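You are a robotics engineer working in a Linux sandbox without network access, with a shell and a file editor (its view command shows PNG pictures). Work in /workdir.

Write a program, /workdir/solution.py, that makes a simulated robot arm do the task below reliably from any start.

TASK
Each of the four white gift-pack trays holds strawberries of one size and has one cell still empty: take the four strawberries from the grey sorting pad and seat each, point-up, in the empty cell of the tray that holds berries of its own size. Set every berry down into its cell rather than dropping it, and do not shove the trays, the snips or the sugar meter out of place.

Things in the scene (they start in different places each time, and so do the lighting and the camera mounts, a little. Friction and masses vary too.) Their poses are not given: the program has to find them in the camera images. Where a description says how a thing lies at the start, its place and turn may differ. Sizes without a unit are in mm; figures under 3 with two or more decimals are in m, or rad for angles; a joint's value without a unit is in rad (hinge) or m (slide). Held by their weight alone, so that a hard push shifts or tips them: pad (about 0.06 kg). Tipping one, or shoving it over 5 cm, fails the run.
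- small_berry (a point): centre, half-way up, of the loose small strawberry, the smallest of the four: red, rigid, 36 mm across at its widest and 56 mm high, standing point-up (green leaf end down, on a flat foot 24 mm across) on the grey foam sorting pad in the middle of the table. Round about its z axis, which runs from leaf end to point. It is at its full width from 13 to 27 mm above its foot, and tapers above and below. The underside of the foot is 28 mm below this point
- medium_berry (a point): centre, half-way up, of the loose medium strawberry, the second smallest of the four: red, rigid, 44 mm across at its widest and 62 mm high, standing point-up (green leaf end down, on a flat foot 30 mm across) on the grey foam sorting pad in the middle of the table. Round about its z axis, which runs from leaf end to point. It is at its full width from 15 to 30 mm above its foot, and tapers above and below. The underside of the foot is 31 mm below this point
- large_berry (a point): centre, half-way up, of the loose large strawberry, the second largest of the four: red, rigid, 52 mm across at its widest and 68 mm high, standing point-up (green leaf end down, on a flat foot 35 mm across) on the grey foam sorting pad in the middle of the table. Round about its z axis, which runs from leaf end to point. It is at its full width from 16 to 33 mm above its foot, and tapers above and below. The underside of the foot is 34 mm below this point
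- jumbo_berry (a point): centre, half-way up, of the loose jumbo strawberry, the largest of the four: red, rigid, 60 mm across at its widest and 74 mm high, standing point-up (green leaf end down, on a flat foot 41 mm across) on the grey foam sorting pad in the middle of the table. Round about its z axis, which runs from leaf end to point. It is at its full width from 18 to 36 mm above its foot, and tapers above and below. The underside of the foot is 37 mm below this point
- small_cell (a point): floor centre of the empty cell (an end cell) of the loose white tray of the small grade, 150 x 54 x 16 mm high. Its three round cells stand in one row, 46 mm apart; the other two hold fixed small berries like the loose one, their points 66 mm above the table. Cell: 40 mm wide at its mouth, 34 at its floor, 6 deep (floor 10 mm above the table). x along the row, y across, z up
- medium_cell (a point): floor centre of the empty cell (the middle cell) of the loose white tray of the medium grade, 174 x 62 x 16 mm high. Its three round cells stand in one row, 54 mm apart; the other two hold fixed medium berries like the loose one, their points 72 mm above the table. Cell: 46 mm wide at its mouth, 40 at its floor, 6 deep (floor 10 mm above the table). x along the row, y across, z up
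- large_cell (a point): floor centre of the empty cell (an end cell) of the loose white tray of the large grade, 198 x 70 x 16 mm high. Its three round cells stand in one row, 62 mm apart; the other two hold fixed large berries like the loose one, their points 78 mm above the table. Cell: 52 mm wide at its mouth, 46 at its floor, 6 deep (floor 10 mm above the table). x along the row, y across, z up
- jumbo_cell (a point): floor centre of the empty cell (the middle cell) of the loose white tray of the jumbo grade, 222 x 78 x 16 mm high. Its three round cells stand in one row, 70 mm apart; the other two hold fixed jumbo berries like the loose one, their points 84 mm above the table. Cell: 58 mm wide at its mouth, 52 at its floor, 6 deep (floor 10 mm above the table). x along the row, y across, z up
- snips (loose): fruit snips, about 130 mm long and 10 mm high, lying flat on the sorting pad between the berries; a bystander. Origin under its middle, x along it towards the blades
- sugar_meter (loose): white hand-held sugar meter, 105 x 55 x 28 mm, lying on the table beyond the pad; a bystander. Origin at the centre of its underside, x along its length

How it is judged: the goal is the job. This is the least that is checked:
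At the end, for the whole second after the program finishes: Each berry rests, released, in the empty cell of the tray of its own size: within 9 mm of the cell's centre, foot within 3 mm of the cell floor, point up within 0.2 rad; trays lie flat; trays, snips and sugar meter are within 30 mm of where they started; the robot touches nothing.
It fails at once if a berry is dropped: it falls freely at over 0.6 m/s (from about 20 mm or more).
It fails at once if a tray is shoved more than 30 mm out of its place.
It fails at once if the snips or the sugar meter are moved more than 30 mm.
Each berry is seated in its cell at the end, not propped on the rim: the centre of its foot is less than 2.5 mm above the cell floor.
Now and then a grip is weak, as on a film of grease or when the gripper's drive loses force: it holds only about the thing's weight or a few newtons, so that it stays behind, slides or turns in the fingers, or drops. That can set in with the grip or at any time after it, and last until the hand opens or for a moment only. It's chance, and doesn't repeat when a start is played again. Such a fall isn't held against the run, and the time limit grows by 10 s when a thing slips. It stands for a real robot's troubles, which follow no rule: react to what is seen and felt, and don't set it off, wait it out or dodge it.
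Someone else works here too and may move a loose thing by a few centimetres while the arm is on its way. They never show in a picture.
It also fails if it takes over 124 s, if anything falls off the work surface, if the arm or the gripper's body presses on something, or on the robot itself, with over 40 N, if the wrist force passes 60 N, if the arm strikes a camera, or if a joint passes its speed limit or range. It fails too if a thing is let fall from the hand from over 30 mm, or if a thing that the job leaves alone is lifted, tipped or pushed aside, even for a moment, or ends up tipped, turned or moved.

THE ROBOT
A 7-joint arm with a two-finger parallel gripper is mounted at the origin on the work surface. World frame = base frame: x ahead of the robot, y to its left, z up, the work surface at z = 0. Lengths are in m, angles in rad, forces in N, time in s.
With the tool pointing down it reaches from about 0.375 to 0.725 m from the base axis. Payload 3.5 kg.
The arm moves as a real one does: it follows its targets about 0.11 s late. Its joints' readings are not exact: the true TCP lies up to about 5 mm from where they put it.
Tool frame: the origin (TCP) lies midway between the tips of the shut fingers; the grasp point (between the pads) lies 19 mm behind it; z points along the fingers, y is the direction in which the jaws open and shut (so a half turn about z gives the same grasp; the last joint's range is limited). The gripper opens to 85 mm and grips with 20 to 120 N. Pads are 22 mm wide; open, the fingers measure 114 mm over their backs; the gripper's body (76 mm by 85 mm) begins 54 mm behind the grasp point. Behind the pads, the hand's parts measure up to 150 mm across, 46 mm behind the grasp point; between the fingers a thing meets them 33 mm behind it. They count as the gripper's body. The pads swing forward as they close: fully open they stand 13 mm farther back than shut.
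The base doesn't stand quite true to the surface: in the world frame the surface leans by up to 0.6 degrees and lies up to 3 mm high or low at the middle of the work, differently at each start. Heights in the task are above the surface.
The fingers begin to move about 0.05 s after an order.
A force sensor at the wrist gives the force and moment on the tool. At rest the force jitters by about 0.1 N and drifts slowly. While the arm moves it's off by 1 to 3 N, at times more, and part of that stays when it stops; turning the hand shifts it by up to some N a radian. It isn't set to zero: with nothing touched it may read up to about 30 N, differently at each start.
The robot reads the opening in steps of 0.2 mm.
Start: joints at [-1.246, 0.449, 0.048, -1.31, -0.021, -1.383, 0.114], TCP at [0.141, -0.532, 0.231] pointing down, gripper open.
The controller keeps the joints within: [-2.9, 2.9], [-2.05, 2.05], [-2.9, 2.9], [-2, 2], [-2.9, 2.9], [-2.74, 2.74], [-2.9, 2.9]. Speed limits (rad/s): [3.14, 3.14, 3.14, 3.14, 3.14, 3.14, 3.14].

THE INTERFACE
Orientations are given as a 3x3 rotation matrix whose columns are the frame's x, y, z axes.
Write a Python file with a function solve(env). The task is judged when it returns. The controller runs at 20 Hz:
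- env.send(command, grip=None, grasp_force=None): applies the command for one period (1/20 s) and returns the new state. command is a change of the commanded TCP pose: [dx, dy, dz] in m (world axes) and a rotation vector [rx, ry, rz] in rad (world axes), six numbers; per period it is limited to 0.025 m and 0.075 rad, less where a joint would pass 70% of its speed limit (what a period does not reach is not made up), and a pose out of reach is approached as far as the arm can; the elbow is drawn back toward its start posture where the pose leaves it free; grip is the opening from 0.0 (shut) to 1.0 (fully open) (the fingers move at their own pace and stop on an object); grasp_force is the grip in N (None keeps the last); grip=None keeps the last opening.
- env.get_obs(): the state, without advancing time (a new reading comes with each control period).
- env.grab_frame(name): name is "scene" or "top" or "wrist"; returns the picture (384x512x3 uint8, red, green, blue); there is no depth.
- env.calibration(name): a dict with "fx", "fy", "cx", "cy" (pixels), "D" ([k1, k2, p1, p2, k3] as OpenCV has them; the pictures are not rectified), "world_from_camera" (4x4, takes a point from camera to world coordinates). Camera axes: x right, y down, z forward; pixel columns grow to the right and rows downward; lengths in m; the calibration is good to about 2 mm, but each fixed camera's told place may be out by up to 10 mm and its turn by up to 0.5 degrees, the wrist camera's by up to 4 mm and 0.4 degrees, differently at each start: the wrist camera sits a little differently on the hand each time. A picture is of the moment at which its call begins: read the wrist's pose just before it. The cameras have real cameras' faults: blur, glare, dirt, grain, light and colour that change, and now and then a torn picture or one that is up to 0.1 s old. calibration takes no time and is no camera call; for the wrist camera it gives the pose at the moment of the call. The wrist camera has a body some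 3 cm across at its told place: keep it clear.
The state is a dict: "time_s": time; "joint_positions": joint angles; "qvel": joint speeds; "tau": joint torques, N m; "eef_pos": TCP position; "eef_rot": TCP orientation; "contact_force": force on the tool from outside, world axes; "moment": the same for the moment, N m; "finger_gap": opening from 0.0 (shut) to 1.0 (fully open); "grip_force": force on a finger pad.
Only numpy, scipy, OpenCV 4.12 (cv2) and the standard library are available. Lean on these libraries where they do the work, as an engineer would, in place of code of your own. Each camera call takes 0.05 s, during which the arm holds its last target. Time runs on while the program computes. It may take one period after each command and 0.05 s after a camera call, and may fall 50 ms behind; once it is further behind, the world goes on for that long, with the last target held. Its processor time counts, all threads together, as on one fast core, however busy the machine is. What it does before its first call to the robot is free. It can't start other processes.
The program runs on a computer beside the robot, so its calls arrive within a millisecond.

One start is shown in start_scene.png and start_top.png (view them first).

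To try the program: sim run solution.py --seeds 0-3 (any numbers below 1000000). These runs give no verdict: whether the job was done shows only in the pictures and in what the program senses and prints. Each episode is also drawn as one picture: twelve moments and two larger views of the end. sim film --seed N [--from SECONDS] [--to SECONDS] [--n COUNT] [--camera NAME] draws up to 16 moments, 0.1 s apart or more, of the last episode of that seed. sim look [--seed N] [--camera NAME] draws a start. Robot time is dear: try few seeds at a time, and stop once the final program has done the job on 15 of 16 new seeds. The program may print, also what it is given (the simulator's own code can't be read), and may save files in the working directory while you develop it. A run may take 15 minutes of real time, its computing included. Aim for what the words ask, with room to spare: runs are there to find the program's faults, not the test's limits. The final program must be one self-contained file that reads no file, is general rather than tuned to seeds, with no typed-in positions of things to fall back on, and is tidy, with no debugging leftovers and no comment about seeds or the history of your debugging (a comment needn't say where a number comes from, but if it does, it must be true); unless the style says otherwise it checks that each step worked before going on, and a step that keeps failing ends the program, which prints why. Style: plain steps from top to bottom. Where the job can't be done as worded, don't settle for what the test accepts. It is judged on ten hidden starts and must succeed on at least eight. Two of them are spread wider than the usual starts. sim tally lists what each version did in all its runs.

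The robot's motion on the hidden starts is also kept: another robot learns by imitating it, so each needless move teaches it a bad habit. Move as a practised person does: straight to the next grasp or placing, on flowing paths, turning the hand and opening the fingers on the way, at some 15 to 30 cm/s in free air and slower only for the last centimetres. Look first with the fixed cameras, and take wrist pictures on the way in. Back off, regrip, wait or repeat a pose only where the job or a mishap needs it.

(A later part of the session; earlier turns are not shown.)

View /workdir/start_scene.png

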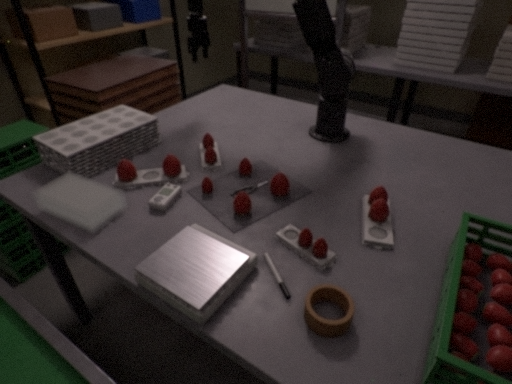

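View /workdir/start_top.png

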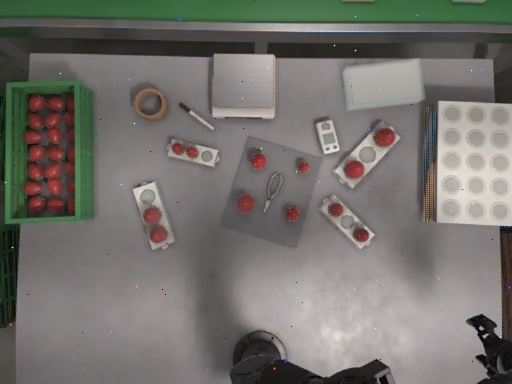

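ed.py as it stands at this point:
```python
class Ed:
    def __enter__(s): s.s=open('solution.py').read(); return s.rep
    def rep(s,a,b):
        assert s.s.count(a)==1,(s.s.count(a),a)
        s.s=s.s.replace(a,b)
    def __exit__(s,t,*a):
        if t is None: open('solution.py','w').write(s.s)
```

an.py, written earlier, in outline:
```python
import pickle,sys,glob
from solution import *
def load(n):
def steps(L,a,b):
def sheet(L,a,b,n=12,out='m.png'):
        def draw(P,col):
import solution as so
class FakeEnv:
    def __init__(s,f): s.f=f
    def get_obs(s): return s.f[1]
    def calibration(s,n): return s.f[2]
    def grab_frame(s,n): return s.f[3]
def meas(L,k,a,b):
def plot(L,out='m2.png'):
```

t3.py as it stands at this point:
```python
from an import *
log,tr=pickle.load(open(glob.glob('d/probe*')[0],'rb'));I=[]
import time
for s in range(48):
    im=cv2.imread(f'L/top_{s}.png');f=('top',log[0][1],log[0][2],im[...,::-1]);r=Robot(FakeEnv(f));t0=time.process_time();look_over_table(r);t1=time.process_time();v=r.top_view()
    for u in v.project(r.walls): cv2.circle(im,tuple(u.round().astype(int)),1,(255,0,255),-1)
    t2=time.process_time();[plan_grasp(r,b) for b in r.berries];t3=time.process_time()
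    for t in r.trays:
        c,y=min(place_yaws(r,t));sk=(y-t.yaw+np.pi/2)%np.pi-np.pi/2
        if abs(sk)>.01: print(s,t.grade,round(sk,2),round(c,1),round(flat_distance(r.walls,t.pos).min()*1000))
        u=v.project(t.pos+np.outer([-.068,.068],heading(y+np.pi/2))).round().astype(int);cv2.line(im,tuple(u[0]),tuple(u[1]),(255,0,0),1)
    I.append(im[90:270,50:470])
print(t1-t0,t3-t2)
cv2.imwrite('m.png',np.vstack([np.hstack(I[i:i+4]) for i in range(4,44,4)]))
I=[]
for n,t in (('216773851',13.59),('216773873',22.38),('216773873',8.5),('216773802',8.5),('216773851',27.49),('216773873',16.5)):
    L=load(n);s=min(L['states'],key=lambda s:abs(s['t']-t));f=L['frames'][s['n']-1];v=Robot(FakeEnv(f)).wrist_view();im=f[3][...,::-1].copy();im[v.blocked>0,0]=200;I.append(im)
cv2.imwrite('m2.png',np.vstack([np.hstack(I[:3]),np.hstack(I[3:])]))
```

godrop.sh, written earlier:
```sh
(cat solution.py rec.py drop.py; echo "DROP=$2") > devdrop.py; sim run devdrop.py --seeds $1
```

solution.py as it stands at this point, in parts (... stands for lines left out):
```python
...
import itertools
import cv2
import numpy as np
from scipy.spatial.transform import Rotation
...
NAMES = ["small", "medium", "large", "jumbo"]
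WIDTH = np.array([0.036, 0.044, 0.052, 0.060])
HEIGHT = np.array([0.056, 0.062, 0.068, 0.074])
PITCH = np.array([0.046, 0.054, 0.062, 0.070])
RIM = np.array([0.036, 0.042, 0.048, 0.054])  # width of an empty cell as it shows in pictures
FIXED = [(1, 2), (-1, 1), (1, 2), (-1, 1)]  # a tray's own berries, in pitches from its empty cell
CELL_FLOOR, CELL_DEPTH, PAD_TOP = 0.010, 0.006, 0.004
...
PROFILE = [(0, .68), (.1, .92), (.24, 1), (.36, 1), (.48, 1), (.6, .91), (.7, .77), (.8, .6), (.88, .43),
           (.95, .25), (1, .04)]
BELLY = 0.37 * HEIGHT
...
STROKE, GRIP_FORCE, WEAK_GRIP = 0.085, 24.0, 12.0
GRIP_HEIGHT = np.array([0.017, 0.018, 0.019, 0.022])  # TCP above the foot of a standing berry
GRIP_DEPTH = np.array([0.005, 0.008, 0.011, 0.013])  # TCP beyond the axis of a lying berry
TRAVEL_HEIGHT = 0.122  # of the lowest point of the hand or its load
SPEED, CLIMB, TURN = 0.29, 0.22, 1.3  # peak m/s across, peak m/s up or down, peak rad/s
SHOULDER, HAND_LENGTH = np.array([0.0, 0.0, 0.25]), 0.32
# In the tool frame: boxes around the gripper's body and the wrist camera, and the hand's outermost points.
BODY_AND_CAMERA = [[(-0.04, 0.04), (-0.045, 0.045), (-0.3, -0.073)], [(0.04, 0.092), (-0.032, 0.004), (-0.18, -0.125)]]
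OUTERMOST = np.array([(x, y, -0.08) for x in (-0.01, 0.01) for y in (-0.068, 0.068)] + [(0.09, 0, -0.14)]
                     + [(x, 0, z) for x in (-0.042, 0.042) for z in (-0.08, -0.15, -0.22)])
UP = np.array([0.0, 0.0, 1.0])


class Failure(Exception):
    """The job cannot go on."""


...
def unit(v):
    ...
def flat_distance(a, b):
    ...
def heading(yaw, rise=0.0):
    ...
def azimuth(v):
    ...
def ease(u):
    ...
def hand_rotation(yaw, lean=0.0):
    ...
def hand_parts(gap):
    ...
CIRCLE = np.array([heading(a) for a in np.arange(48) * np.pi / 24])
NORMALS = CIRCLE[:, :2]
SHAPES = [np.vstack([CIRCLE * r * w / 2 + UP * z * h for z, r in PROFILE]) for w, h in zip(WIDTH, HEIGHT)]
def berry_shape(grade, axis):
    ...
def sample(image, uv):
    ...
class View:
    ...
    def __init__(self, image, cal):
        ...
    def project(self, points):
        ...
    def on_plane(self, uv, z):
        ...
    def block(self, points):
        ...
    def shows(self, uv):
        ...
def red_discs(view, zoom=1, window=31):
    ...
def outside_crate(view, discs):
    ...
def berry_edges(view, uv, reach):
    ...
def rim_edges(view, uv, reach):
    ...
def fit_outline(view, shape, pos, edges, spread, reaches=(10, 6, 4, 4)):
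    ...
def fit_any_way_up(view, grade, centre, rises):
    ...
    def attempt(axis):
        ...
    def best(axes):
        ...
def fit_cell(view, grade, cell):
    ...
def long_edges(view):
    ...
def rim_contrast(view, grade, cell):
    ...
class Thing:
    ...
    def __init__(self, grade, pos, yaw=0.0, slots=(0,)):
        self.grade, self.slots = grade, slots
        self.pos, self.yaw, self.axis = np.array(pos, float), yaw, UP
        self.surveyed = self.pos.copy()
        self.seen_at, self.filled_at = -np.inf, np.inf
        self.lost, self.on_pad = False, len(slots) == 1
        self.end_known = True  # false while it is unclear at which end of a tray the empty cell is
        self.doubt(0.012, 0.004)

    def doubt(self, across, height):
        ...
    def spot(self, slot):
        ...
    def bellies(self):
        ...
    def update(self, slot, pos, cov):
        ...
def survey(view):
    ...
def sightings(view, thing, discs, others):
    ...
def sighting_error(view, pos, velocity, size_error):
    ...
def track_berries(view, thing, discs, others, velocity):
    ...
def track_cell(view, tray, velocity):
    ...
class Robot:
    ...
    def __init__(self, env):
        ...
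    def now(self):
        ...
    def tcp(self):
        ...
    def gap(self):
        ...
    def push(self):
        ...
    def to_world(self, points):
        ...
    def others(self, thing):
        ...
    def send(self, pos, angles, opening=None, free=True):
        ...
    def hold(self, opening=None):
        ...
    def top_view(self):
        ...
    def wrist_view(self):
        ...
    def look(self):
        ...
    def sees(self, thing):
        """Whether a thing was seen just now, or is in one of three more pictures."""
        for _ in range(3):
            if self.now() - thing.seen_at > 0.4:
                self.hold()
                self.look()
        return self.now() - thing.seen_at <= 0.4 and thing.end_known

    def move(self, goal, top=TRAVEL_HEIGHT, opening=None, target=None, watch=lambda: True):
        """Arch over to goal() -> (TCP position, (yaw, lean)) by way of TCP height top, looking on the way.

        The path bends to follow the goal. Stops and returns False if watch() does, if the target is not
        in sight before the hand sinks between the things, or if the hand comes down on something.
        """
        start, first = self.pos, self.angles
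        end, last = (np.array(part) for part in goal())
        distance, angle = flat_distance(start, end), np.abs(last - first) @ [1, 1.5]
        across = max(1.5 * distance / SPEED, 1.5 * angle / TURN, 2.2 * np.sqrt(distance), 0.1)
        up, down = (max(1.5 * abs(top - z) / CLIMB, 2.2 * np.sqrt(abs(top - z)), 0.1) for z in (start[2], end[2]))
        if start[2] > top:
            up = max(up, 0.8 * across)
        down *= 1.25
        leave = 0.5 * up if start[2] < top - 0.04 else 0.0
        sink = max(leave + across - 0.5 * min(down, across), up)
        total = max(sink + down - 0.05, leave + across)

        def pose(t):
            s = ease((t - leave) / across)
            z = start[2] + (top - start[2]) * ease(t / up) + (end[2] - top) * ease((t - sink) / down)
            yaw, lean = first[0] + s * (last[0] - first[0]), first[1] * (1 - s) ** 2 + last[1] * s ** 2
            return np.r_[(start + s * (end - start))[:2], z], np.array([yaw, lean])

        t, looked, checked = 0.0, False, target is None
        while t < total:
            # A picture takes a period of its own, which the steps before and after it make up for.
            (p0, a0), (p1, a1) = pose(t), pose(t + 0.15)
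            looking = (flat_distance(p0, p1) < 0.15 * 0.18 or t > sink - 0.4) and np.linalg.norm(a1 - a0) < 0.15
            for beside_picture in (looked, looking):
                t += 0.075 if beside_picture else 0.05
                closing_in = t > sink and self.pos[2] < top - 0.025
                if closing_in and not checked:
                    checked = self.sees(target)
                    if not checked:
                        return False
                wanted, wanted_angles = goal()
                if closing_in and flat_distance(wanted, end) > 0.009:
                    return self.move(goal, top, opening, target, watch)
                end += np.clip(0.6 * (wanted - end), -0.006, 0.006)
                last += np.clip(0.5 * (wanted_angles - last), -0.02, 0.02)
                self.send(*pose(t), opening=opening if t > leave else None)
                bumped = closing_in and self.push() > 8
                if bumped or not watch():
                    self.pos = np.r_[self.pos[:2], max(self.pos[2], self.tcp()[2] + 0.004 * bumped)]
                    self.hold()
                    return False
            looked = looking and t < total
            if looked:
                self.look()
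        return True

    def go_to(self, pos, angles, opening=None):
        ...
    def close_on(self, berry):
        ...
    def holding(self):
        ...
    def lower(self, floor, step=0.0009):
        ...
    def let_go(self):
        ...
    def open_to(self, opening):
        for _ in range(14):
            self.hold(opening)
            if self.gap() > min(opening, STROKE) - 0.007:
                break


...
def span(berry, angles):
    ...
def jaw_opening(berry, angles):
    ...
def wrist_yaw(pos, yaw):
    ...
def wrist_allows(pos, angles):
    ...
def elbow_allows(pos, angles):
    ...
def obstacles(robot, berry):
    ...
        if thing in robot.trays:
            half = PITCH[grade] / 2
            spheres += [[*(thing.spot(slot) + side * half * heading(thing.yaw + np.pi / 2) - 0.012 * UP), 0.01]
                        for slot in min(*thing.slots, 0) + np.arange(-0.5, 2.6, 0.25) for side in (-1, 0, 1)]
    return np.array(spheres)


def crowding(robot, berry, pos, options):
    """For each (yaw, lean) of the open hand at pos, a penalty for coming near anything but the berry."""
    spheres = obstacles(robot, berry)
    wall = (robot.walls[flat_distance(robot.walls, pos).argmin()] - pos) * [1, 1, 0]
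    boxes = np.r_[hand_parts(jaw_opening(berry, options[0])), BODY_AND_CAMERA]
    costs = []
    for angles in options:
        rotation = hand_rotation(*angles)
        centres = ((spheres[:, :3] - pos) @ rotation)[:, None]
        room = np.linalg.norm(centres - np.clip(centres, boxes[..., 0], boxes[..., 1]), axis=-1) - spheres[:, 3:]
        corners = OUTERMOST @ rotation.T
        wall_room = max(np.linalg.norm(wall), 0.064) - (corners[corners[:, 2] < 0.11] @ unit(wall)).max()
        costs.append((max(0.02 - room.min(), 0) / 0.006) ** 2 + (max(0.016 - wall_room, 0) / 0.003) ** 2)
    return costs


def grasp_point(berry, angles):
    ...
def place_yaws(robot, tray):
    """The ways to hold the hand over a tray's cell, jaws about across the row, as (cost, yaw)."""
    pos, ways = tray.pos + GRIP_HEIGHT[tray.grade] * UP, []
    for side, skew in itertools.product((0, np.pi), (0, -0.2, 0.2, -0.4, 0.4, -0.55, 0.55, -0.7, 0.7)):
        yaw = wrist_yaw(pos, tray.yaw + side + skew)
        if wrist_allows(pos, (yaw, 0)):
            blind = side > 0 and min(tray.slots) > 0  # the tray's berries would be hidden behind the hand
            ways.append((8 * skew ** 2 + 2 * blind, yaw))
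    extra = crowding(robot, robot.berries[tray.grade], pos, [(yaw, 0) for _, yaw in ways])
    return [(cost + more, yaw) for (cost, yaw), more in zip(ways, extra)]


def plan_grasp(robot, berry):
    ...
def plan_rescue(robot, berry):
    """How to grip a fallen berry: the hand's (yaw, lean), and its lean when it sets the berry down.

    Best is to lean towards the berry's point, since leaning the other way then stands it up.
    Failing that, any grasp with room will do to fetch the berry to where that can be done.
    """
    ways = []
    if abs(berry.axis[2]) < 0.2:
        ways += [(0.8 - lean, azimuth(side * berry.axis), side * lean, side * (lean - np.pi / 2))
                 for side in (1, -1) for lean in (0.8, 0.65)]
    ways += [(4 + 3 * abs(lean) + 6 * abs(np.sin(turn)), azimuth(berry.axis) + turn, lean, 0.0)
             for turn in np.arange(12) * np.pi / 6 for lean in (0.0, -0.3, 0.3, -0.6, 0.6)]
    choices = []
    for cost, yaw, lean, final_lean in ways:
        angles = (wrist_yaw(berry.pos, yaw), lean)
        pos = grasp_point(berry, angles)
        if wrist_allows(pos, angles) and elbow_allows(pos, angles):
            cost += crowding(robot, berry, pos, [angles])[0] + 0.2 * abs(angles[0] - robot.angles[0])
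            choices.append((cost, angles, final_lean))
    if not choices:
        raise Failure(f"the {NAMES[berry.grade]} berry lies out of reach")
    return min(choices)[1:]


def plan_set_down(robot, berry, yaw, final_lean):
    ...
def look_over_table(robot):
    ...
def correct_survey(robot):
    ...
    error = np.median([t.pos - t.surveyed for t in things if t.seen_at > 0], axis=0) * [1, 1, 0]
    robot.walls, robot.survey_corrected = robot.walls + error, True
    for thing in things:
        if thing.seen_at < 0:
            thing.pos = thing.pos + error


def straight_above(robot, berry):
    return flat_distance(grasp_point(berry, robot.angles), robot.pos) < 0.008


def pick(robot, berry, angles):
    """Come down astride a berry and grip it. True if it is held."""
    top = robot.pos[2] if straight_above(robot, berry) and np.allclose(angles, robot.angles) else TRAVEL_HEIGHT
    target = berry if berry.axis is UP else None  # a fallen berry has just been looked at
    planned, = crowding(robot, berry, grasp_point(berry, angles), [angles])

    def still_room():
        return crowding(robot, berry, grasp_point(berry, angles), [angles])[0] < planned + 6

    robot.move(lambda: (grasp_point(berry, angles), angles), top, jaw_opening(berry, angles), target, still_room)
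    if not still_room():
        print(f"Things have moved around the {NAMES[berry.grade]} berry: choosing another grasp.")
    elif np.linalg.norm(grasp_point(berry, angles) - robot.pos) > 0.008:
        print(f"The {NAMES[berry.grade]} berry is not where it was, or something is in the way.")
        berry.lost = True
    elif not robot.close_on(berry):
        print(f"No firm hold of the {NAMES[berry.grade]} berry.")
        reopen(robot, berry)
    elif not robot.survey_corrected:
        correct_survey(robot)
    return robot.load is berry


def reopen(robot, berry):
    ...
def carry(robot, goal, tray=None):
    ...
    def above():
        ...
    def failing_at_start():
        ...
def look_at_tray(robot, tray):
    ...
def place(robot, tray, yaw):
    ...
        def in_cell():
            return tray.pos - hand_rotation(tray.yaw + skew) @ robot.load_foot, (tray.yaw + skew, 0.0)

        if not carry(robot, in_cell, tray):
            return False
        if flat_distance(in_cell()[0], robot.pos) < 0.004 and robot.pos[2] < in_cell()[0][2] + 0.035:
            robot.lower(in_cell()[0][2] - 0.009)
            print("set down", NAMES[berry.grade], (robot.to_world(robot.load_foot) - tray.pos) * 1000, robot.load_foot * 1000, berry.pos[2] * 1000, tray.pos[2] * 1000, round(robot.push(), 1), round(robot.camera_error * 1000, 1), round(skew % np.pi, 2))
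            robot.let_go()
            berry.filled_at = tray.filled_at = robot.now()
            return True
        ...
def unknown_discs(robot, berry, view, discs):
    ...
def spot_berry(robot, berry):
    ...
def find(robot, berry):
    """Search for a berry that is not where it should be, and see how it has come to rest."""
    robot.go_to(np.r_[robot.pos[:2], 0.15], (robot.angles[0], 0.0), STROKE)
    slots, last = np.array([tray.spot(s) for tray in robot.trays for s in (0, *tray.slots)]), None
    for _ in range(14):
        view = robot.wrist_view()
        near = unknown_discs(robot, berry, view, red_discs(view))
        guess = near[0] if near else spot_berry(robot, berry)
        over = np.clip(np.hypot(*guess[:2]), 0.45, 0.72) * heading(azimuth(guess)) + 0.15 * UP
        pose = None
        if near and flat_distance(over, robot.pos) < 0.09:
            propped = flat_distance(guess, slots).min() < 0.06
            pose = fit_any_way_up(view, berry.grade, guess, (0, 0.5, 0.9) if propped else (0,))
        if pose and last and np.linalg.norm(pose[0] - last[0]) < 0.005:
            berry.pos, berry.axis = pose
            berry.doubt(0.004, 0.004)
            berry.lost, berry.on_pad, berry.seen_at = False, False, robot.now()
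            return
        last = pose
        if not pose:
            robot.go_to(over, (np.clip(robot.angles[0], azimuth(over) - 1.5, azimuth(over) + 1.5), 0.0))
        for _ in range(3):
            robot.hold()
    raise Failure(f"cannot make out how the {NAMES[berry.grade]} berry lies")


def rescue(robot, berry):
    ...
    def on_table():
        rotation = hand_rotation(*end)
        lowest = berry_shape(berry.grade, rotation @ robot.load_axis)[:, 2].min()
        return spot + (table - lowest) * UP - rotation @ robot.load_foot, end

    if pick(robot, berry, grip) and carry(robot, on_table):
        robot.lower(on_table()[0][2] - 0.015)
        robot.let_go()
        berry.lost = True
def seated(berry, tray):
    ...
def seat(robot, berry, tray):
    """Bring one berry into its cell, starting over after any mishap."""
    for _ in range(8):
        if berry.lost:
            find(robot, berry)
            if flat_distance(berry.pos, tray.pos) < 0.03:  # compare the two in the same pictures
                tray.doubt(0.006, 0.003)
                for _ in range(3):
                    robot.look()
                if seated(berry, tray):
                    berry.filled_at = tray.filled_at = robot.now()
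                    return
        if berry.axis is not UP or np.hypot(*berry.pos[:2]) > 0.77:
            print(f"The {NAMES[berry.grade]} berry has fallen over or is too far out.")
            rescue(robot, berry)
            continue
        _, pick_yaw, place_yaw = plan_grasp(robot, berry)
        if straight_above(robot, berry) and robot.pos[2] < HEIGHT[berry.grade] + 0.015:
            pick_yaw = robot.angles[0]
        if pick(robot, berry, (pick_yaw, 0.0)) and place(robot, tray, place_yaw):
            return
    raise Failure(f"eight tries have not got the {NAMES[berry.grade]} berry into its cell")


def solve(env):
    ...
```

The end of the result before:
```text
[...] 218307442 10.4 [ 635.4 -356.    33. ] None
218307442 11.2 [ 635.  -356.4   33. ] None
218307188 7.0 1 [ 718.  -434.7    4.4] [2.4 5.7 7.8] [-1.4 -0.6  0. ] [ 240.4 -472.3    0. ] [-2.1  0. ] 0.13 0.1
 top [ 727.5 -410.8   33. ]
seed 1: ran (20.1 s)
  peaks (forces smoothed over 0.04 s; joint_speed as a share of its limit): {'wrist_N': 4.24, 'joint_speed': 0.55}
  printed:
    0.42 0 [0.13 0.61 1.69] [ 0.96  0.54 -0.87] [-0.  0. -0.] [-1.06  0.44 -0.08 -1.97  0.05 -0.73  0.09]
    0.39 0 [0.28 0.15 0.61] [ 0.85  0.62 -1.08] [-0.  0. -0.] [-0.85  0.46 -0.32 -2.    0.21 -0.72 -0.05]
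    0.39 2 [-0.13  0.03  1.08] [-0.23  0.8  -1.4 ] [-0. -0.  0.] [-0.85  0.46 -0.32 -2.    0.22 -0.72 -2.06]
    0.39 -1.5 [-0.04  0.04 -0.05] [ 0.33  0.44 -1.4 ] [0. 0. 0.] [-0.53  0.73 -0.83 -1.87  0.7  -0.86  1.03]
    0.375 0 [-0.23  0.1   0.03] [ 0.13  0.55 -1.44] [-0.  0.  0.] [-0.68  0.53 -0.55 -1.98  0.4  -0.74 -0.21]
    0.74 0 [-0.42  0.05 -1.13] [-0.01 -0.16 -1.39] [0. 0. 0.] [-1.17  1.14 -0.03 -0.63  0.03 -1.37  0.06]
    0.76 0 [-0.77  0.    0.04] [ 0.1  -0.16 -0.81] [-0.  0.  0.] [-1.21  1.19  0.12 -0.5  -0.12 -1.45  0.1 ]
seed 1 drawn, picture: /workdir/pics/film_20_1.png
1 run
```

```bash
cd /workdir; python3 - <<'E'
from ed import Ed
with Ed() as rep:
    rep("    for _ in range(14):\n        view = robot.wrist_view()","    for attempt in range(14):\n        view = robot.wrist_view()")
    rep("""if propped else (0,))
""","""if propped else (0,))
            if not pose and attempt > 4:  # a rough pose is enough to fetch it into the open
                pose = guess - BELLY[berry.grade] * heading(0, 0.9), heading(0, 0.9)
""")
E
sh godrop.sh 16-19 "{1:.8}" | grep -v "set down"
```

```text
seed 16: stopped at 10.07 s: the force at the wrist passed 60 N (10.07 s, 0.24 s of it while the program computed)
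  peaks (forces smoothed over 0.04 s; joint_speed as a share of its limit): {'wrist_N': 63.98, 'joint_speed': 0.28}
  printed:
    d/run_218615908.pkl
    DROP small 5.6083 [566.9 159.9 133.4]
    The small berry slipped out of the hand.
    found 8.3583 [568.7 508.5  21.1] [-10.   -0.5   0. ]
    The small berry has fallen over or is too far out.
seed 17: stopped at 9.46 s: the force at the wrist passed 60 N (9.46 s, 0.17 s of it while the program computed)
  peaks (forces smoothed over 0.04 s; joint_speed as a share of its limit): {'wrist_N': 62.55, 'joint_speed': 0.57}
  printed:
    d/run_218616141.pkl
    DROP jumbo 5.6 [ 610.  -232.   133.6]
    The jumbo berry slipped out of the hand.
    found 6.85 [ 741.2 -324.3   30.3] [ 2.  -9.8  0. ]
    The jumbo berry has fallen over or is too far out.
seed 18: ran (49.77 s, 0.62 s of it while the program computed)
  peaks (forces smoothed over 0.04 s; joint_speed as a share of its limit): {'wrist_N': 14.79, 'joint_speed': 0.6}
  printed:
    d/run_218616200.pkl
    DROP jumbo 5.7 [ 592.  -271.   134.2]
    The jumbo berry slipped out of the hand.
    found 8.4 [ 546.4 -360.4   29.4] [-8.8  4.7  0. ]
    The jumbo berry has fallen over or is too far out.
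    found 15.425 [ 285.7 -447.2   30.5] [-8.6 -5.2  0. ]
    The jumbo berry has fallen over or is too far out.
    found 24.6333 [ 233.5 -477.    -0.9] [ 0.  0. 10.]
    [array([ 0.3, -2.4, -1.6]), array([ 0.1,  0.6, -0.7]), array([-0.6, -1.5, -3.4]), array([ 0.5, -1.6, -3.3])]
    All four berries are seated.
seed 19: ran (11.43 s, 0.13 s of it while the program computed)
  peaks (forces smoothed over 0.04 s; joint_speed as a share of its limit): {'wrist_N': 8.63, 'joint_speed': 0.41}
  printed:
    d/run_218616107.pkl
    DROP jumbo 5.5333 [ 588.6 -271.7  133.6]
    The jumbo berry slipped out of the hand.
    found 8.3333 [ 702.1 -495.7   -7.1] [ 0.  0. 10.]
    The jumbo berry has fallen over or is too far out.
    Things have moved around the jumbo berry: choosing another grasp.
    The jumbo berry has fallen over or is too far out.
    Things have moved around the jumbo berry: choosing another grasp.
    The jumbo berry has fallen over or is too far out.
    Things have moved around the jumbo berry: choosing another grasp.
    The jumbo berry has fallen over or is too far out.
    Things have moved around the jumbo berry: choosing another grasp.
    The jumbo berry has fallen over or is too far out.
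    Things have moved around the jumbo berry: choosing another grasp.
    The jumbo berry has fallen over or is too far out.
    Things have moved around the jumbo berry: choosing another grasp.
    The jumbo berry has fallen over or is too far out.
    Things have moved around the jumbo berry: choosing another grasp.
    Stopped: eight tries have not got the jumbo berry into its cell.
seed 16 drawn, picture: /workdir/pics/film_24_16.png
seed 17 drawn, picture: /workdir/pics/film_24_17.png
seed 18 drawn, picture: /workdir/pics/film_24_18.png
seed 19 drawn, picture: /workdir/pics/film_24_19.png
4 run
```

```bash
cd /workdir; python3 -c "
from an import *
R=[]
for n in ('218615908','218616141','218616107'):
    L=load(n);T=L['steps'][-1][2]['time_s'];steps(L,T-.45,T);print(L['steps'][-1][2]['eef_rot'].T*10)
    W=[f for f in L['frames'] if f[0]=='wrist'];R.append(np.hstack([W[k][3] for k in (-9,-4,-1)])[...,::-1])
cv2.imwrite('m.png',np.vstack(R))"; sim film --seed 16 --from 9.5 --n 4 --camera top;  sim film --seed 17 --from 9 --n 4
```

View /workdir/m.png

```text
9.54 [548.6 479.7 122.4] [-0.6  6.2 -1.2] [3.7 2.4 3.5] 0.82 69.4 0.0 0.64
9.64 [546.7 489.  120.4] [-0.4  5.6 -0.6] [3.2 0.9 2.8] 0.82 69.4 0.0 0.59
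9.69 [547.2 492.3 119.8] [-0.2  4.8 -0.2] [2.7 0.8 2.8] 0.82 69.4 0.0 0.57
9.79 [547.2 498.6 119.2] [-0.1  3.8 -3.2] [ 3.1 -0.4  3.1] 0.82 69.4 0.0 0.52
9.84 [547.1 502.2 118.4] [-0.1  2.7 -6.8] [ 4.4 -0.2  3.2] 0.82 69.4 0.0 0.51
9.94 [546.2 506.6 111.1] [ 0.   1.4 -9.7] [2.4 0.6 3.2] 0.82 69.4 0.0 0.48
9.99 [546.8 508.2 107.3] [  0.3   0.2 -11.9] [3.4 1.4 2.5] 0.82 69.4 0.0 0.47
[[ 8.1  5.1  2.8]
 [ 5.3 -8.4  0. ]
 [ 2.4  1.5 -9.6]]
9.02 [ 733.4 -350.6  110.5] [  1.5  -0.9 -11. ] [ 5.8 -0.7 -0.8] 1.0 85.1 0.0 1.55
9.12 [ 735.  -351.6   96.5] [  1.5  -0.3 -12.4] [ 5.3  0.9 -4.8] 1.0 85.1 0.0 1.57
9.17 [ 737.5 -351.9   92.8] [  0.7  -0.2 -13. ] [5.4 1.1 0.5] 1.0 85.1 0.0 1.58
9.27 [ 739.4 -352.1   75.1] [  0.5   0.2 -12.7] [ 6.   1.5 -4.5] 1.0 85.1 0.0 1.6
9.32 [ 739.5 -352.6   68.5] [  0.6  -0.2 -11.9] [ 5.8  1.1 -1. ] 1.0 85.1 0.0 1.61
9.42 [ 743.  -355.6   60.2] [  0.7  -0.2 -10.4] [-11.8  18.5  45.8] 1.0 85.1 23.7 1.63
[[ 0.7 -8.4  5.4]
 [-9.9 -1.1 -0.4]
 [ 0.9 -5.3 -8.4]]
9.73 [ 593.9 -419.1  148.7] [ 0.4 -0.3 -0.2] [-1.7 -4.5  4.8] 1.0 85.1 0.0 1.54
9.83 [ 594.3 -419.3  148.7] [ 0.7 -0.5 -0.2] [-1.7 -4.5  5. ] 1.0 85.1 0.0 1.53
9.88 [ 594.6 -419.5  148.7] [-0.   0.   0.2] [-1.8 -4.7  5.1] None 85.1 0.0 1.53
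9.93 [ 594.9 -419.7  148.6] [ 0.1 -0.  -0. ] [-1.5 -4.6  4.6] 1.0 85.1 0.0 1.52
9.98 [ 595.  -419.8  148.6] [ 0.4 -0.3 -0.2] [-1.7 -4.8  4.3] 1.0 85.1 0.0 1.52
10.08 [ 595.4 -420.1  148.5] [ 0.7 -0.5 -0.2] [-1.9 -4.6  4.6] 1.0 85.1 0.0 1.51
10.13 [ 595.7 -420.3  148.5] [-0.   0.   0.3] [-2.4 -5.3  5.1] None 85.1 0.0 1.51
[[ -4.   -9.2   0. ]
 [ -9.2   4.    0. ]
 [ -0.1  -0.  -10. ]]
picture: /workdir/pics/part_2_16.png
picture: /workdir/pics/part_3_17.png
```

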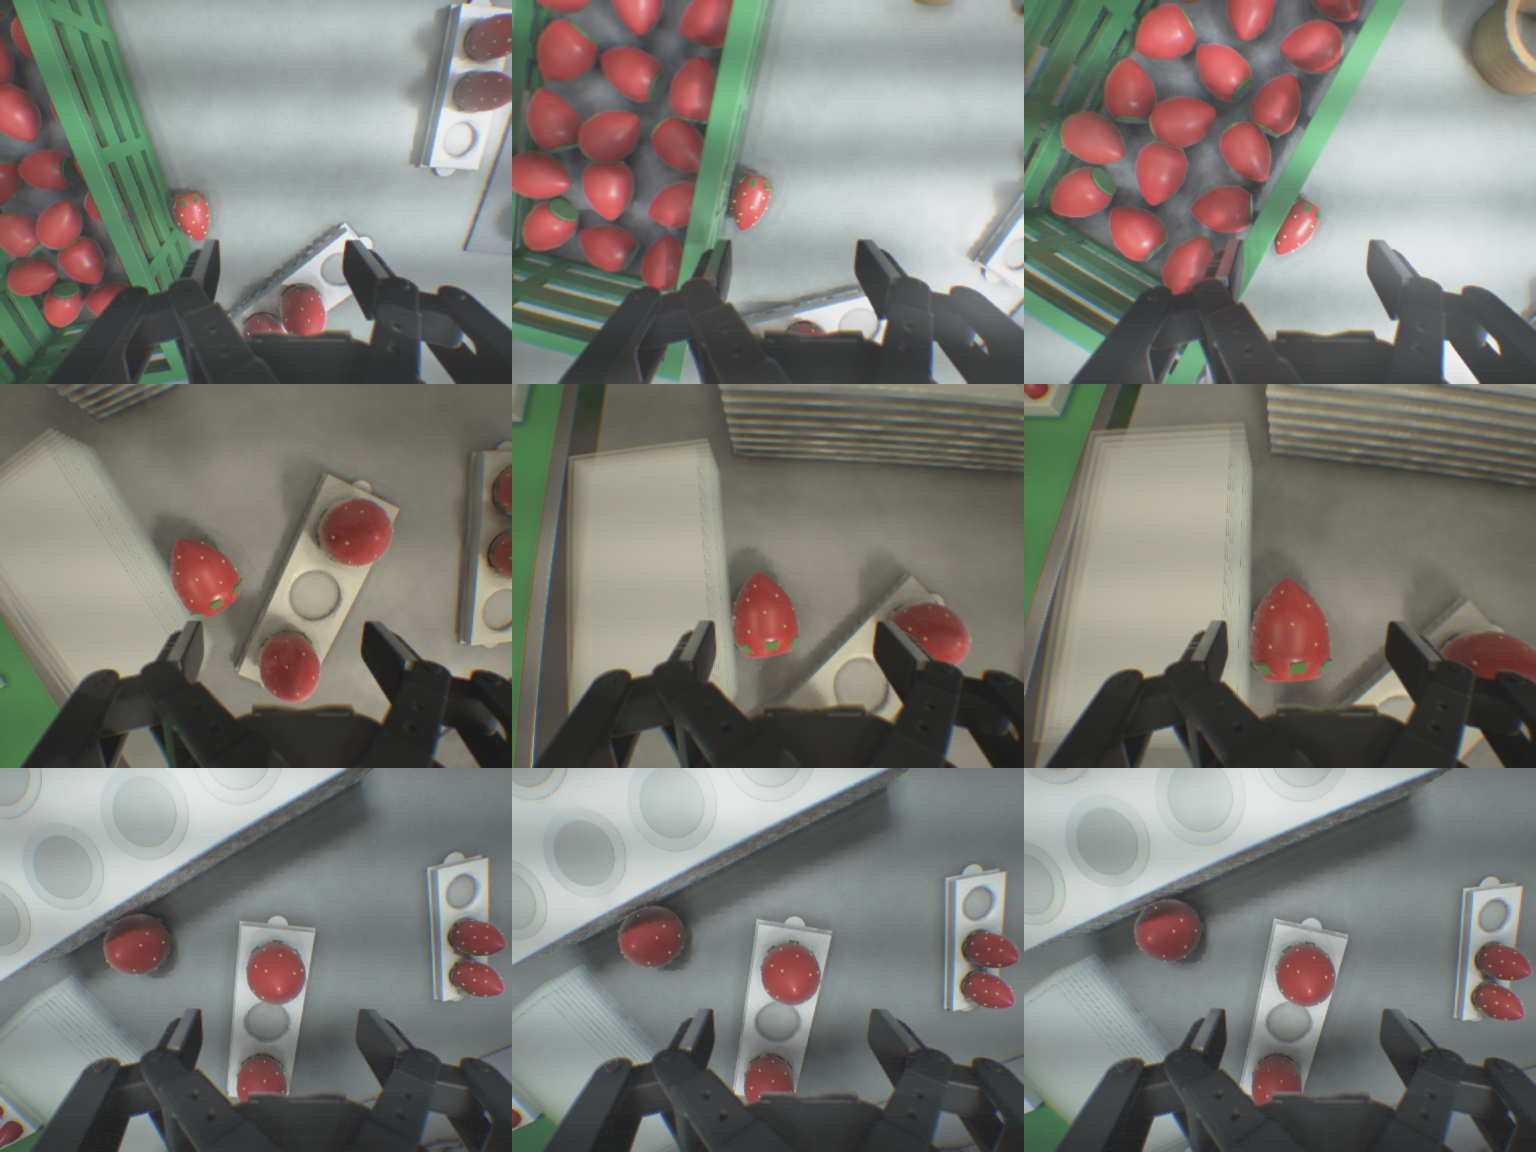

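```bash
cd /workdir; python3 - <<'E'
from ed import Ed
with Ed() as rep:
    rep("""OUTERMOST = np.array([(x, y, -0.08) for x in (-0.01, 0.01) for y in (-0.068, 0.068)] + [(0.09, 0, -0.14)]
                     + [(x, 0, z) for x in (-0.042, 0.042) for z in (-0.08, -0.15, -0.22)])
""","""OUTERMOST = np.array([*itertools.product((-0.01, 0.01), (-0.068, 0.068), [-0.08]),
                      *itertools.product((-0.01, 0.01), (-0.05, 0.05), [0.0]),
                      *itertools.product((-0.042, 0.042), [0.0], (-0.08, -0.15, -0.22)), (0.09, 0.0, -0.14)])
""")
    rep('''def crowding(robot, berry, pos, options):
    """For each (yaw, lean) of the open hand at pos, a penalty for coming near anything but the berry."""
    spheres = obstacles(robot, berry)
    wall = (robot.walls[flat_distance(robot.walls, pos).argmin()] - pos) * [1, 1, 0]
''','''def crowding(robot, berry, pos, options, wall_at_least=0.02):
    """For each (yaw, lean) of the open hand at pos, a penalty for coming near anything but the berry."""
    spheres = obstacles(robot, berry)
    distances = flat_distance(robot.walls, pos)
    to_wall = unit((robot.walls[distances < distances.min() + 0.04].mean(0) - pos) * [1, 1, 0])
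    wall_distance = max(distances.min(), wall_at_least)  # a shadow's edge can make a wall seem nearer
''')
    rep("max(np.linalg.norm(wall), 0.064) - (corners[corners[:, 2] < 0.11] @ unit(wall)).max()","wall_distance - (corners[corners[:, 2] < 0.11] @ to_wall).max()")
    rep("[(yaw, 0) for _, yaw in ways])","[(yaw, 0) for _, yaw in ways], wall_at_least=0.064)")
    rep("""            choices.append((cost, angles, final_lean))
    if not choices:
        raise Failure(f"the {NAMES[berry.grade]} berry lies out of reach")
""","""            cost += 30 * sum(abs(np.cos(yaw - tried)) > 0.7 for tried in berry.blocked_yaws)
            choices.append((cost, angles, final_lean))
    if not choices or min(choices)[0] > 50:
        raise Failure(f"the {NAMES[berry.grade]} berry lies out of reach or where the hand has no room")
""")
    rep("self.lost, self.on_pad = False, len(slots) == 1","self.lost, self.on_pad, self.blocked_yaws = False, len(slots) == 1, []")
    rep("""or something is in the way.")
        berry.lost = True
""","""or something is in the way.")
        berry.lost = True
        berry.blocked_yaws.append(angles[0])
""")
    rep("""        robot.let_go()
        berry.lost = True
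""","""        robot.let_go()
        berry.lost, berry.blocked_yaws = True, []
""")
    rep("target=None, watch=lambda: True):","target=None, watch=lambda: True, wary=False):")
    rep("""or if the hand comes down on something.
""","""or if the hand comes down on something.
        A wary move comes down slowly, for places where unknown things may be in the way.
""")
    rep("down *= 1.25\n","down *= 4 if wary else 1.25\n")
    rep("sink = max(leave + across - 0.5 * min(down, across), up)","sink = max(leave + across - 0.5 * min(down, across, 1.0), up)")
    rep("self.move(goal, top, opening, target, watch)","self.move(goal, top, opening, target, watch, wary)")
    rep("bumped = closing_in and self.push() > 8","bumped = t > sink and self.push() > 8")
    rep("""    target = berry if berry.axis is UP else None  # a fallen berry has just been looked at
""","""    fallen = out_of_order(berry)
""")
    rep("jaw_opening(berry, angles), target, still_room)","jaw_opening(berry, angles),\n               target=None if fallen else berry, watch=still_room, wary=fallen)")
    rep("[0] < planned + 6","[0] < 2 * planned + 6")
    rep("if berry.axis is not UP or np.hypot(*berry.pos[:2]) > 0.77:","if out_of_order(berry):")
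    rep("def straight_above(",'''def out_of_order(berry):
    """Whether a berry has toppled, or is too far out for a hand that points down."""
    return berry.axis is not UP or np.hypot(*berry.pos[:2]) > 0.77


def straight_above(''')
E
sed -i 's/out_of_order/needs_rescue/g' solution.py; python3 t3.py | head -30; sh godrop.sh 16-17 "{1:.8}" | grep -v "set down"
```

```text
0 0 0.4 1.7 77
7 3 -0.7 5.4 73
10 1 0.4 1.3 61
13 0 -0.7 10.9 60
15 0 0.7 15.3 56
15 2 0.4 1.3 356
21 2 -0.4 1.3 73
23 0 0.4 1.9 78
24 0 -0.4 1.7 57
25 0 -0.4 1.7 127
25 2 -0.4 3.4 68
28 2 -0.55 8.2 69
30 1 -0.4 1.3 66
31 1 -0.2 0.9 79
32 0 0.4 1.7 61
35 0 0.2 0.5 107
35 1 0.7 17.2 64
39 2 0.4 1.3 125
40 0 0.2 0.3 156
43 2 0.2 0.3 245
44 2 0.2 0.3 88
0.09410499899999891 0.05601678699999901
seed 16: ran (57.68 s, 0.43 s of it while the program computed)
  peaks (forces smoothed over 0.04 s; joint_speed as a share of its limit): {'wrist_N': 15.91, 'joint_speed': 0.36}
  printed:
    d/run_218856952.pkl
    DROP small 5.5917 [568.2 160.  133.4]
    The small berry slipped out of the hand.
    found 7.3917 [556.8 268.2   3.8] [2.5 9.7 0. ]
    The small berry has fallen over or is too far out.
    The grip on the small berry gave way: taking it again.
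    The small berry has fallen over or is too far out.
    found 21.1917 [191.4 496.2  19.5] [-9.4  3.4  0. ]
    The small berry has fallen over or is too far out.
    found 32.3417 [192.  496.2   1.8] [ 0.  0. 10.]
    [array([ 1. ,  0.4, -3. ]), array([-1.8, -1.9, -1.9]), array([ 1. , -1.4,  0.4]), array([-0.8, -1.2, -1.1])]
    All four berries are seated.
seed 17: ran (9.29 s, 0.14 s of it while the program computed)
  peaks (forces smoothed over 0.04 s; joint_speed as a share of its limit): {'wrist_N': 7.7, 'joint_speed': 0.4}
  printed:
    d/run_218856824.pkl
    DROP jumbo 5.6417 [ 609.8 -231.9  133.6]
    The jumbo berry slipped out of the hand.
    found 7.9417 [ 729.5 -504.7   28.1] [-8.8  4.7  0. ]
    The jumbo berry has fallen over or is too far out.
    Stopped: the jumbo berry lies out of reach or where the hand has no room.
seed 16 drawn, picture: /workdir/pics/film_26_16.png
seed 17 drawn, picture: /workdir/pics/film_26_17.png
2 run
```

```bash
cd /workdir; python3 - <<'E'
from ed import Ed
with Ed() as rep:
    rep("""    distances = flat_distance(robot.walls, pos)
    to_wall = unit((robot.walls[distances < distances.min() + 0.04].mean(0) - pos) * [1, 1, 0])
    wall_distance = max(distances.min(), wall_at_least)  # a shadow's edge can make a wall seem nearer
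""","""    distances = flat_distance(robot.walls, pos)
    nearest = np.argsort(distances)[:60]
    stretch = np.maximum(wall_at_least / distances[nearest], 1)  # a shadow's edge can make a wall seem nearer
    walls = ((robot.walls[nearest] - pos) * stretch[:, None]) @ CIRCLE.T
""")
    rep("wall_distance - (corners[corners[:, 2] < 0.11] @ to_wall).max()","(walls - (corners[corners[:, 2] < 0.11] @ CIRCLE.T).max(0)).max(1).min()")
E
python3 t3.py; python3 -c "
from an import *
L=load('218856952');sheet(L,6,14,12);steps(L,10,13)"
```

View /workdir/m.png

```text
0 0 0.4 1.7 77
7 0 0.2 0.3 55
7 3 -0.55 5.2 73
10 1 0.4 1.3 61
13 0 -0.55 9.3 60
15 0 0.7 37.2 56
15 2 0.4 1.3 356
21 2 -0.4 1.3 73
23 0 0.4 1.7 78
24 0 -0.4 1.7 57
25 0 -0.4 1.7 127
25 2 -0.55 6.2 68
28 2 -0.7 8.5 69
30 1 -0.2 0.3 66
31 1 -0.2 0.8 79
32 0 0.2 0.3 61
35 0 0.2 0.5 107
35 1 -0.55 3.5 64
39 2 0.4 1.3 125
40 0 0.2 0.3 156
43 2 0.2 0.3 245
44 2 0.2 0.3 88
0.06174224200000111 0.039387040999999456
10.07 [567.3 277.7  98.6] [ 0.1 -0.3 -3.2] [2.9 0.5 2. ] 0.73 62.1 0.0 -0.62
10.12 [567.3 277.5  96.9] [ 0.1 -0.2 -3.4] [2.6 0.7 3. ] 0.73 62.1 0.0 -0.62
10.22 [567.2 277.1  91.9] [ 0.1 -0.1 -3.4] [2.6 0.9 1.6] 0.73 62.1 0.0 -0.62
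10.27 [567.4 277.   90.1] [ 0.2 -0.  -3.5] [2.8 0.9 2.9] 0.73 62.1 0.0 -0.62
10.37 [567.3 276.8  85. ] [ 0.1 -0.1 -3.5] [2.6 1.2 2.1] 0.73 62.1 0.0 -0.62
10.42 [567.6 276.8  83.1] [ 0.1 -0.  -3.6] [2.3 1.1 2.7] 0.73 62.1 0.0 -0.62
10.52 [567.5 276.7  77.8] [ 0.  -0.  -3.7] [2.6 1.  2. ] 0.73 62.1 0.0 -0.63
10.57 [567.7 276.7  75.9] [ 0.1 -0.  -3.7] [2.5 0.8 3.5] 0.73 62.1 0.0 -0.63
10.67 [567.6 276.7  70.4] [-0.   0.1 -3.9] [2.8 0.7 2.1] 0.73 62.1 0.0 -0.63
10.72 [567.8 276.7  68.4] [ 0.   0.  -3.8] [3.1 1.3 3.6] 0.73 62.1 0.0 -0.63
10.82 [567.6 276.8  62.7] [-0.   0.  -3.9] [2.4 1.2 2.8] 0.73 62.1 0.0 -0.63
10.87 [567.8 276.8  60.6] [ 0.   0.  -3.8] [2.4 0.9 3.8] 0.73 62.1 0.0 -0.63
10.97 [567.6 276.9  55. ] [-0.   0.1 -3.9] [2.2 0.9 3.3] 0.73 62.1 0.0 -0.63
11.02 [567.7 276.9  52.9] [ 0.   0.  -3.7] [2.8 0.5 2.6] 0.73 62.1 0.0 -0.63
11.12 [567.6 277.   47.3] [-0.1 -0.1 -3.8] [2.  0.5 2.1] 0.73 62.1 0.0 -0.64
11.17 [567.7 277.   45.3] [-0.  -0.  -3.6] [2.4 1.2 3. ] 0.73 62.1 0.0 -0.64
11.27 [567.5 276.9  39.9] [-0.1 -0.1 -3.5] [2.6 1.3 2.6] 0.73 62.1 0.0 -0.64
11.32 [567.5 276.9  38.1] [-0.  -0.  -3.3] [3.3 1.1 2.4] 0.73 62.1 0.0 -0.64
11.42 [567.3 276.9  33.1] [-0.1 -0.1 -3.2] [3.  1.1 2. ] 0.73 62.1 0.0 -0.64
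11.47 [567.2 277.1  31.4] [ 0.  -0.1 -3. ] [3.  1.1 2.3] 0.73 62.1 0.0 -0.64
11.57 [566.7 278.   26.8] [-0.  -0.2 -2.9] [3.2 0.6 2.4] 0.73 62.1 0.0 -0.64
11.62 [566.6 278.5  25.2] [ 0.1 -0.3 -2.7] [2.6 0.9 2.4] 0.73 62.1 0.0 -0.64
11.72 [566.3 278.4  21.1] [ 0.1 -0.5 -2.5] [2.6 0.8 2.5] 0.73 62.1 0.0 -0.65
11.77 [566.5 278.3  19.8] [ 0.2 -0.4 -2.2] [3.3 0.7 2.9] 0.73 62.1 0.0 -0.65
11.87 [566.5 277.6  16.3] [ 0.1 -0.5 -1.9] [2.8 0.8 2.7] 0.73 62.1 0.0 -0.65
11.92 [567.  276.9  15.2] [ 0.1 -0.3 -1.7] [2.9 1.4 3.1] 0.73 62.1 0.0 -0.65
12.02 [567.6 275.3  12.6] [ 0.  -0.2 -1.4] [2.4 1.3 2.7] 0.73 62.1 0.0 -0.65
12.07 [568.1 274.5  11.7] [-0.1  0.1 -1.2] [2.7 1.6 3.1] 0.73 62.1 0.0 -0.66
12.17 [568.8 272.8   9.9] [-0.3  0.3 -0.8] [2.4 1.2 2.6] 0.73 62.1 0.0 -0.66
12.22 [569.  272.1   9.4] [-0.4  0.6 -0.6] [2.8 0.5 3. ] 0.73 62.1 0.0 -0.66
12.32 [567.9 274.    8.3] [-0.4  0.7 -0.2] [2.4 1.1 2.8] 0.73 62.1 0.0 -0.66
12.37 [567.3 275.1   8. ] [-0.2  0.4  0.1] [2.4 0.9 3.1] 0.73 62.1 0.0 -0.66
12.42 [566.6 275.9   7.8] [-0.1  0.2  0.1] [2.5 0.9 2.6] 0.0 62.1 0.0 -0.66
12.47 [565.9 276.4   7.6] [0. 0. 0.] [2.4 0.6 2.6] 0.0 56.1 0.0 -0.66
12.52 [565.2 276.9   7.4] [0. 0. 0.] [2.9 0.3 2.9] 0.0 48.8 0.0 -0.66
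12.57 [564.8 277.2   7.3] [0. 0. 0.] [2.8 0.6 2.5] 0.0 41.5 0.0 -0.66
12.62 [564.7 277.6   7.4] [0. 0. 0.] [2.1 0.8 7.8] 0.0 34.0 20.8 -0.66
12.67 [564.8 277.8   7.6] [0. 0. 0.] [2.5 1.1 2.3] 0.0 34.0 24.8 -0.67
12.72 [565.1 277.6   7.7] [0.  0.  1.2] [2.8 0.7 2. ] None 34.0 24.8 -0.67
12.77 [565.5 277.4   8. ] [ 0.4 -0.3  6.2] [3.  0.1 2.1] None 34.0 24.8 -0.67
12.87 [566.2 276.9  11.3] [ 0.3 -0.3 10.2] [2.2 1.3 2. ] None 34.0 24.8 -0.67
12.92 [566.3 276.5  15.5] [ 0.1 -0.2 13.4] [ 1.9  2.3 -0.7] None 34.7 4.4 -0.67
12.97 [566.5 275.7  24.3] [ 0.1 -0.1  0.1] [2.9 1.2 1.9] None 33.8 28.0 -0.68
```

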